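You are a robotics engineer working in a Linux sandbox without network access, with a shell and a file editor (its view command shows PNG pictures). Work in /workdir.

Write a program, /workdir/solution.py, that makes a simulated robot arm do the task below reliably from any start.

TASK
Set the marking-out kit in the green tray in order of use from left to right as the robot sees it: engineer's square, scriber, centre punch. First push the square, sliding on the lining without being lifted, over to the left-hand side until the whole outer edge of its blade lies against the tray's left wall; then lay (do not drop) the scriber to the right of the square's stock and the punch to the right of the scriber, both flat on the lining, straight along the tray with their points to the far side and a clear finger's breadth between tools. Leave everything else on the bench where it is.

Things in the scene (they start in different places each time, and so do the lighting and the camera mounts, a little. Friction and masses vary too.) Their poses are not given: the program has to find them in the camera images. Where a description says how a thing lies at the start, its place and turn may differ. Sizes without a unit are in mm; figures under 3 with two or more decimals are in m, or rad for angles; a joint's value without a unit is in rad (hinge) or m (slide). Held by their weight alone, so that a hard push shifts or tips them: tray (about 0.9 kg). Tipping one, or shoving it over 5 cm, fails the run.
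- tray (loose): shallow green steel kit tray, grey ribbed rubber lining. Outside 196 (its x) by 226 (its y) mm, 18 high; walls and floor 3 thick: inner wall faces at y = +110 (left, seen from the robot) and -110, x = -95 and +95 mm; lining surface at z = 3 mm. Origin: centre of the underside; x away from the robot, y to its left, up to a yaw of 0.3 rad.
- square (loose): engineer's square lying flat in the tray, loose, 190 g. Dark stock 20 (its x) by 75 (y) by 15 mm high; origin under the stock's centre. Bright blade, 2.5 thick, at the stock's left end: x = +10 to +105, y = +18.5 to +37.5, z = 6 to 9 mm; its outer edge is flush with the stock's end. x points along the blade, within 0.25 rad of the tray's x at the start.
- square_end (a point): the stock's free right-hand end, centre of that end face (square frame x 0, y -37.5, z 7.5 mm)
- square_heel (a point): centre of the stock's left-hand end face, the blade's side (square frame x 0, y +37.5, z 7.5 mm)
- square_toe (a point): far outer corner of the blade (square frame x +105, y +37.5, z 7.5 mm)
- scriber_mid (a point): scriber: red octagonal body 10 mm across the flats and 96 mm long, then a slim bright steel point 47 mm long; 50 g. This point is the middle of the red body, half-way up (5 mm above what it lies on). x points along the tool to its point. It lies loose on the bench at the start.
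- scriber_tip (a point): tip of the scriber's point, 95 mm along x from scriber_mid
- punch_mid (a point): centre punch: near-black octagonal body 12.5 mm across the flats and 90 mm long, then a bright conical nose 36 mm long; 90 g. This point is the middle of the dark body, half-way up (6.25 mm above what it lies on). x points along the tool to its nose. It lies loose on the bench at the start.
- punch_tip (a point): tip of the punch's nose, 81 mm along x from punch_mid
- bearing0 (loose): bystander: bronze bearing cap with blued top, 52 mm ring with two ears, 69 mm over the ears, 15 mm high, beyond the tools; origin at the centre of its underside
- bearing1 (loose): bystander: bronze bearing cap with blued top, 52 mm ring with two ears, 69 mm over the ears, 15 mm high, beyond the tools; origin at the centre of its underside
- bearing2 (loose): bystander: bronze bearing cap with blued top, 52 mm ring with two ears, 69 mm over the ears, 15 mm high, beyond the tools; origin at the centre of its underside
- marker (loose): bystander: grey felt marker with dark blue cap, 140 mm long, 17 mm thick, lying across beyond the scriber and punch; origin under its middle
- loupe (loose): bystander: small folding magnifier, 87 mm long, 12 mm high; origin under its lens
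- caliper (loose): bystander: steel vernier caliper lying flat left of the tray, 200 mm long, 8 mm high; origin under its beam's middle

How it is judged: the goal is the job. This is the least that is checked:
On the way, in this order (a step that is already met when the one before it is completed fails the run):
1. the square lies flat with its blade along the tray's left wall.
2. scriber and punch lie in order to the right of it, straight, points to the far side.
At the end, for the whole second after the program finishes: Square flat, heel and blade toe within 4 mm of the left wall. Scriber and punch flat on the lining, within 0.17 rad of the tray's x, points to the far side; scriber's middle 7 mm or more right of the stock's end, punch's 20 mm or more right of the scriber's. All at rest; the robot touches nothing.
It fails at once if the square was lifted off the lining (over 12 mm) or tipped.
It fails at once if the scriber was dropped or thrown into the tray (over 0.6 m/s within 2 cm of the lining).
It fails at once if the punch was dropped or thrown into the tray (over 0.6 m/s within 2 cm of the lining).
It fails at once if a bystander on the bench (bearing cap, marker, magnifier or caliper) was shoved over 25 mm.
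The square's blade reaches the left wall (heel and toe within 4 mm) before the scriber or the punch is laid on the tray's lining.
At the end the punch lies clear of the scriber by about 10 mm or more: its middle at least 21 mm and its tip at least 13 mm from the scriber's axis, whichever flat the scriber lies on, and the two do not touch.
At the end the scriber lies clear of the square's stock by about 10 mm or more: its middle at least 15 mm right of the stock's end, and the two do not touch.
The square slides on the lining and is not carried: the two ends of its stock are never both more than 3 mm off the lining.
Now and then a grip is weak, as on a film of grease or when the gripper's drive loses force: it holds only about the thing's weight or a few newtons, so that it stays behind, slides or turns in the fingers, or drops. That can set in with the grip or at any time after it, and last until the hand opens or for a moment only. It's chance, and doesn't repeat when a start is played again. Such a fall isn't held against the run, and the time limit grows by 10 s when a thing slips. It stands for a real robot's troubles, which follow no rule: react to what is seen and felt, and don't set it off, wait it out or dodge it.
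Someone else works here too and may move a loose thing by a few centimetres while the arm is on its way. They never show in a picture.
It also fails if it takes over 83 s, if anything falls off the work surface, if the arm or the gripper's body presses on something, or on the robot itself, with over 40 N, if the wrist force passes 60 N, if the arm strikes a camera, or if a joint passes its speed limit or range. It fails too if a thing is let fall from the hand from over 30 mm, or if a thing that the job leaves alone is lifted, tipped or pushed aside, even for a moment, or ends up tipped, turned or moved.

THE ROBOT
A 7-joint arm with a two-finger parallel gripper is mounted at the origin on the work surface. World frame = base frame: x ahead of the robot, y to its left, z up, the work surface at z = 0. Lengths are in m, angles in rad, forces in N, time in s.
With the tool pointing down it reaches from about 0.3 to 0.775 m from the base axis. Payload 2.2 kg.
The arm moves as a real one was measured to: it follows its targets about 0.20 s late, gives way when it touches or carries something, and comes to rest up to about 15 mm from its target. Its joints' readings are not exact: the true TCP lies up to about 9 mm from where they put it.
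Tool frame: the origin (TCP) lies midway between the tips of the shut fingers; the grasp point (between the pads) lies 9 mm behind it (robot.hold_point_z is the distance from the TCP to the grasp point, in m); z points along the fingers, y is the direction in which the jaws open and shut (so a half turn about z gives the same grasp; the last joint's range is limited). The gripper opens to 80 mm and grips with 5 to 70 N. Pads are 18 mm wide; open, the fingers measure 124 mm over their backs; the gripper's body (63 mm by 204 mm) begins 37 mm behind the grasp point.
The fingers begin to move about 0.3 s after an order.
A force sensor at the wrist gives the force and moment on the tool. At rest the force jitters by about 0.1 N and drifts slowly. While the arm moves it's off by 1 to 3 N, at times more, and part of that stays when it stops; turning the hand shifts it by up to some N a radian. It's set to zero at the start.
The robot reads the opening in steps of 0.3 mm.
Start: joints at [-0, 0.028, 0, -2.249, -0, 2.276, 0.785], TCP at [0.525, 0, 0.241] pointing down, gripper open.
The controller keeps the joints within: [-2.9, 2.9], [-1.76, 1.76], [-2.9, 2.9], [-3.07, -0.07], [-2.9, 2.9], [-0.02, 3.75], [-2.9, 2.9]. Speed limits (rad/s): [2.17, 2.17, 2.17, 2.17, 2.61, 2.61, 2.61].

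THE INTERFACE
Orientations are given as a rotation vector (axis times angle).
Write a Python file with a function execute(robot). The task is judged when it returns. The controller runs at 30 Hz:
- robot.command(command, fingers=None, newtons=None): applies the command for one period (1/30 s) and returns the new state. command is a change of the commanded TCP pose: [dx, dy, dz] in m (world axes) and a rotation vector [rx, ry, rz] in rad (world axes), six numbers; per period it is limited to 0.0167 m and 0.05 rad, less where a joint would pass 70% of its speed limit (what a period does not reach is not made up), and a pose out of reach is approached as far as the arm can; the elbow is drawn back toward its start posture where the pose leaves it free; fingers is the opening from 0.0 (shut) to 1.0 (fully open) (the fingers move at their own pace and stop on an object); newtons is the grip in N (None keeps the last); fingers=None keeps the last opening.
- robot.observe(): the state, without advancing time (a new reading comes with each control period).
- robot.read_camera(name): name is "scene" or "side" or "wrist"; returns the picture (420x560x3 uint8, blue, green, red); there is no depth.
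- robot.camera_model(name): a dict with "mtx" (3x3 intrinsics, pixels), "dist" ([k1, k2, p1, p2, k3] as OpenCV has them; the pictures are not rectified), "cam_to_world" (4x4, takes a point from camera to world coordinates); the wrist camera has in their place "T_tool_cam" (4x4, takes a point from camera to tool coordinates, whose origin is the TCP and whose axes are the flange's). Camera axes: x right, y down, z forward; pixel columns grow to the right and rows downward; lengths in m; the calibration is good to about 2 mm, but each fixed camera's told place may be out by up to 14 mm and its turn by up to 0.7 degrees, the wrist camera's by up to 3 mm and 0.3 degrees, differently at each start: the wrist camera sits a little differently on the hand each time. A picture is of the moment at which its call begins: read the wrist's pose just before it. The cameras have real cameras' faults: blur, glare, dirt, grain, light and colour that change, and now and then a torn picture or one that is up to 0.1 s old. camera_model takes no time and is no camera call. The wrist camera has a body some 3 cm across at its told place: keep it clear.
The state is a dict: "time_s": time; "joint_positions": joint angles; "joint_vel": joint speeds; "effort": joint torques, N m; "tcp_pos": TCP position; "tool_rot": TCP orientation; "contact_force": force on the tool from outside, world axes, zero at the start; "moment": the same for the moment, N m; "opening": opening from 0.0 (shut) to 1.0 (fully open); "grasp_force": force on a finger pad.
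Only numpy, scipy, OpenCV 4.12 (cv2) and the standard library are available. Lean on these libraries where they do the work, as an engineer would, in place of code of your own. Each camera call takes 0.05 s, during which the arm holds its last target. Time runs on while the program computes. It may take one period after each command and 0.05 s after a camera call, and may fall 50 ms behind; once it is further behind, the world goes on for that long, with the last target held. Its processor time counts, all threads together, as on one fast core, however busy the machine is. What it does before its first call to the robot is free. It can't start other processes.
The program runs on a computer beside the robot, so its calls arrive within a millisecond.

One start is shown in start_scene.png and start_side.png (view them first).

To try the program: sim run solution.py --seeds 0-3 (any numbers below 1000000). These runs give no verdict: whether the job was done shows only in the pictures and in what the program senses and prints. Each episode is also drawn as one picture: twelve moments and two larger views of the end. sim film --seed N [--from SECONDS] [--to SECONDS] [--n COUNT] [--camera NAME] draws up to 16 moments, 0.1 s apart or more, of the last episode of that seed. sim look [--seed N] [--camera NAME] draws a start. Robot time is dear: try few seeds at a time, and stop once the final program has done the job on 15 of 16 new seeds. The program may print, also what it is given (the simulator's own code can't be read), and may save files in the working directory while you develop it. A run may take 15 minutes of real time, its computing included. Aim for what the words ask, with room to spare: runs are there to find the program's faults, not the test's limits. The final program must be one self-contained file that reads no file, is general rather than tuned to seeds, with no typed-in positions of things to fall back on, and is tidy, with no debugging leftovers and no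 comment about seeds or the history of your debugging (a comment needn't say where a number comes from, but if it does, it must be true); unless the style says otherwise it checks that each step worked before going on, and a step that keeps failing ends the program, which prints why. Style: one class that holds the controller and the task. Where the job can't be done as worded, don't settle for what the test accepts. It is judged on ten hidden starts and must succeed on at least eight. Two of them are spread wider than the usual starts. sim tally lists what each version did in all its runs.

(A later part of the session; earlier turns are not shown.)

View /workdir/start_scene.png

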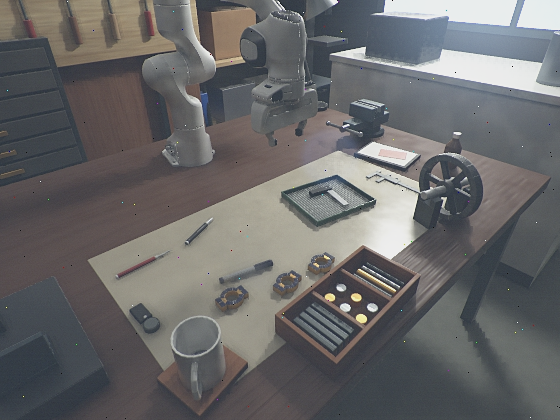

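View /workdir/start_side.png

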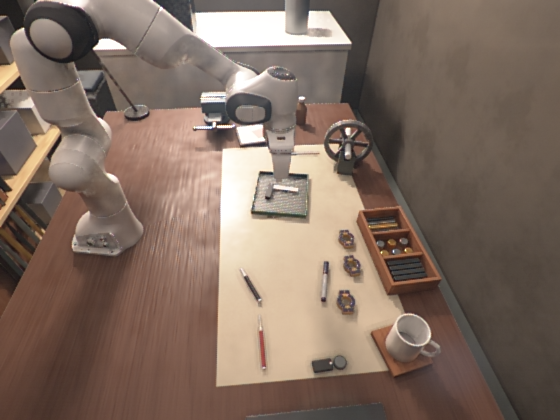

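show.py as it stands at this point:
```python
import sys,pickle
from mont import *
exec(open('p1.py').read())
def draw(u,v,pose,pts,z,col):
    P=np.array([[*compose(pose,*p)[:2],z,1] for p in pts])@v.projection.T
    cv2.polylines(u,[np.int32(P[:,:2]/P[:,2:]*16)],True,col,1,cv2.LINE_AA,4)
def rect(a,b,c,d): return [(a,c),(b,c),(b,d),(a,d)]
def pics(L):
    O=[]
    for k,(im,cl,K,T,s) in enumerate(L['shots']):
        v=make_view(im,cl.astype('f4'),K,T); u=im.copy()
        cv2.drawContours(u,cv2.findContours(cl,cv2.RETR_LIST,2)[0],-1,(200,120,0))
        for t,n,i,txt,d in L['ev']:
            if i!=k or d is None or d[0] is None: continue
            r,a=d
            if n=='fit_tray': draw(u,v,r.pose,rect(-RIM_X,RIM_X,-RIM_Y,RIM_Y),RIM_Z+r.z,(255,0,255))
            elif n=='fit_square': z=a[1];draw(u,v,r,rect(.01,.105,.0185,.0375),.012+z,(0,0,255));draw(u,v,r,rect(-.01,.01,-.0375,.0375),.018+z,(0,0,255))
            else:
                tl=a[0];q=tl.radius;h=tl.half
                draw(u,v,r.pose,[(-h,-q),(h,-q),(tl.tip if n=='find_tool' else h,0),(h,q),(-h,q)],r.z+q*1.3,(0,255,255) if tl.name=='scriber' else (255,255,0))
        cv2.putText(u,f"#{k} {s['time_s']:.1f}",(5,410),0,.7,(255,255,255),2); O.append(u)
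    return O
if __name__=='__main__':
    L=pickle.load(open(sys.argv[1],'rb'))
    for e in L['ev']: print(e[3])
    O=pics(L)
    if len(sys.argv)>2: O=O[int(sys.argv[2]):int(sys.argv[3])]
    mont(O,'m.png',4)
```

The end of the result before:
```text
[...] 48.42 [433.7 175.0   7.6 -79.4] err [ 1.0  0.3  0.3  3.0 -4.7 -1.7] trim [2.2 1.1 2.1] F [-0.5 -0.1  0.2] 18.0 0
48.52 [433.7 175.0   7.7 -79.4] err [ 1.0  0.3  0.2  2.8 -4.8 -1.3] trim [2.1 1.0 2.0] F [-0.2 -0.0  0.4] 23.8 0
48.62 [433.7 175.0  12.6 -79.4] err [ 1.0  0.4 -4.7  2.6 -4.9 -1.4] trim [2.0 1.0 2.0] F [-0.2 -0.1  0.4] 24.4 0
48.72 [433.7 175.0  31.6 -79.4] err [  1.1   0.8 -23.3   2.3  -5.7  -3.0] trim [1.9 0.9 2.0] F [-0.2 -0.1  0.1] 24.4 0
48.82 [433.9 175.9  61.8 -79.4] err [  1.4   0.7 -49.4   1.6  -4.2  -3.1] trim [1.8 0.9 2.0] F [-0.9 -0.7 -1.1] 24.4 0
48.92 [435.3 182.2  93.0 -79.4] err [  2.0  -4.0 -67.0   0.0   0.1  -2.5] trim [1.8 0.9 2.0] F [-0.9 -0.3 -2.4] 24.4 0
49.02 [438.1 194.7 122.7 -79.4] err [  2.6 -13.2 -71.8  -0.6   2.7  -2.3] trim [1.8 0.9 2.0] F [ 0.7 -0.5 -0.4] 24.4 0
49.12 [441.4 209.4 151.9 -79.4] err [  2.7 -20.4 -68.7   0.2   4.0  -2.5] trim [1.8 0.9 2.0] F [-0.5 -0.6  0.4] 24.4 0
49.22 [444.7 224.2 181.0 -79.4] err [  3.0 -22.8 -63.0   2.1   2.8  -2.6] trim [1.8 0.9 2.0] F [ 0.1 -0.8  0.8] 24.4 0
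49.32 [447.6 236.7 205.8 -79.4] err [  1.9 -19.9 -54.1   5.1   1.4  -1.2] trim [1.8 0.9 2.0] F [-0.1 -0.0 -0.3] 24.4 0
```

```bash
cd /workdir; cat > d2.py <<'E'
from show import *
import glob
np.set_printoptions(suppress=True,linewidth=220,precision=2)
O=[]
for f in sorted(glob.glob('data/r*.pkl'))[1:]:
    L=pickle.load(open(f,'rb'))
    for k in (0,1,2,3):
        im,cl,K,T,s=L['shots'][k]
        v=make_view(im,cl.astype('f4'),K,L['cam']['T_tool_cam'])
        p=plan(v,'bright',np.zeros(3),-.018,(24,60),.00025).mean(0);g=gaussian_filter1d(p,2,order=1)*5
        a,b=g[:60].argmin(),60+g[60:].argmax();print(f,k,(a+b-120)/8,(b-a)/8,g[a],g[b])
    for t,n,i,txt,d in L['ev']:
        if n=='fit_tool' and d[1][0].name=='punch' and (d[0] is not None or d[1][2]>.05):
            im,cl,K,T,s=L['shots'][i];v=make_view(im,cl.astype('f4'),K,T);pose=d[0].pose if d[0] else d[1][1]
            P=[plan(v,c,pose,d[1][2]+.008,(180,50),.0005).T for c in ('dark','blue')]
            P=[(x-np.median(x)) for x in P]
            O.append(np.uint8(np.clip(np.hstack([P[0]*100,P[1]*500,(P[0]+3*P[1])*80])+100,0,255)))
mont(O,'m.png',2)
E
python3 d2.py
```

View /workdir/m.png

```text
data/r2176692.pkl 0 2.5 8.0 -0.5520391 0.6735345
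data/r2176692.pkl 1 2.625 7.875 -0.62928355 0.7122973
data/r2176692.pkl 2 2.5 8.0 -0.6423662 0.66033727
data/r2176692.pkl 3 2.5 8.0 -0.6337688 0.7189059
data/r2179161.pkl 0 -1.75 8.25 -0.30306357 0.47227103
data/r2179161.pkl 1 -1.625 8.125 -0.44315314 0.52231735
data/r2179161.pkl 2 -1.625 8.125 -0.5465007 0.6005098
data/r2179161.pkl 3 -1.625 8.125 -0.41033044 0.52044564
data/r2179341.pkl 0 0.375 8.375 -0.33282524 0.52188176
data/r2179341.pkl 1 0.375 8.375 -0.340067 0.51536053
data/r2179341.pkl 2 0.25 8.5 -0.26254395 0.51441497
data/r2179341.pkl 3 0.375 8.375 -0.32268417 0.5191316
```

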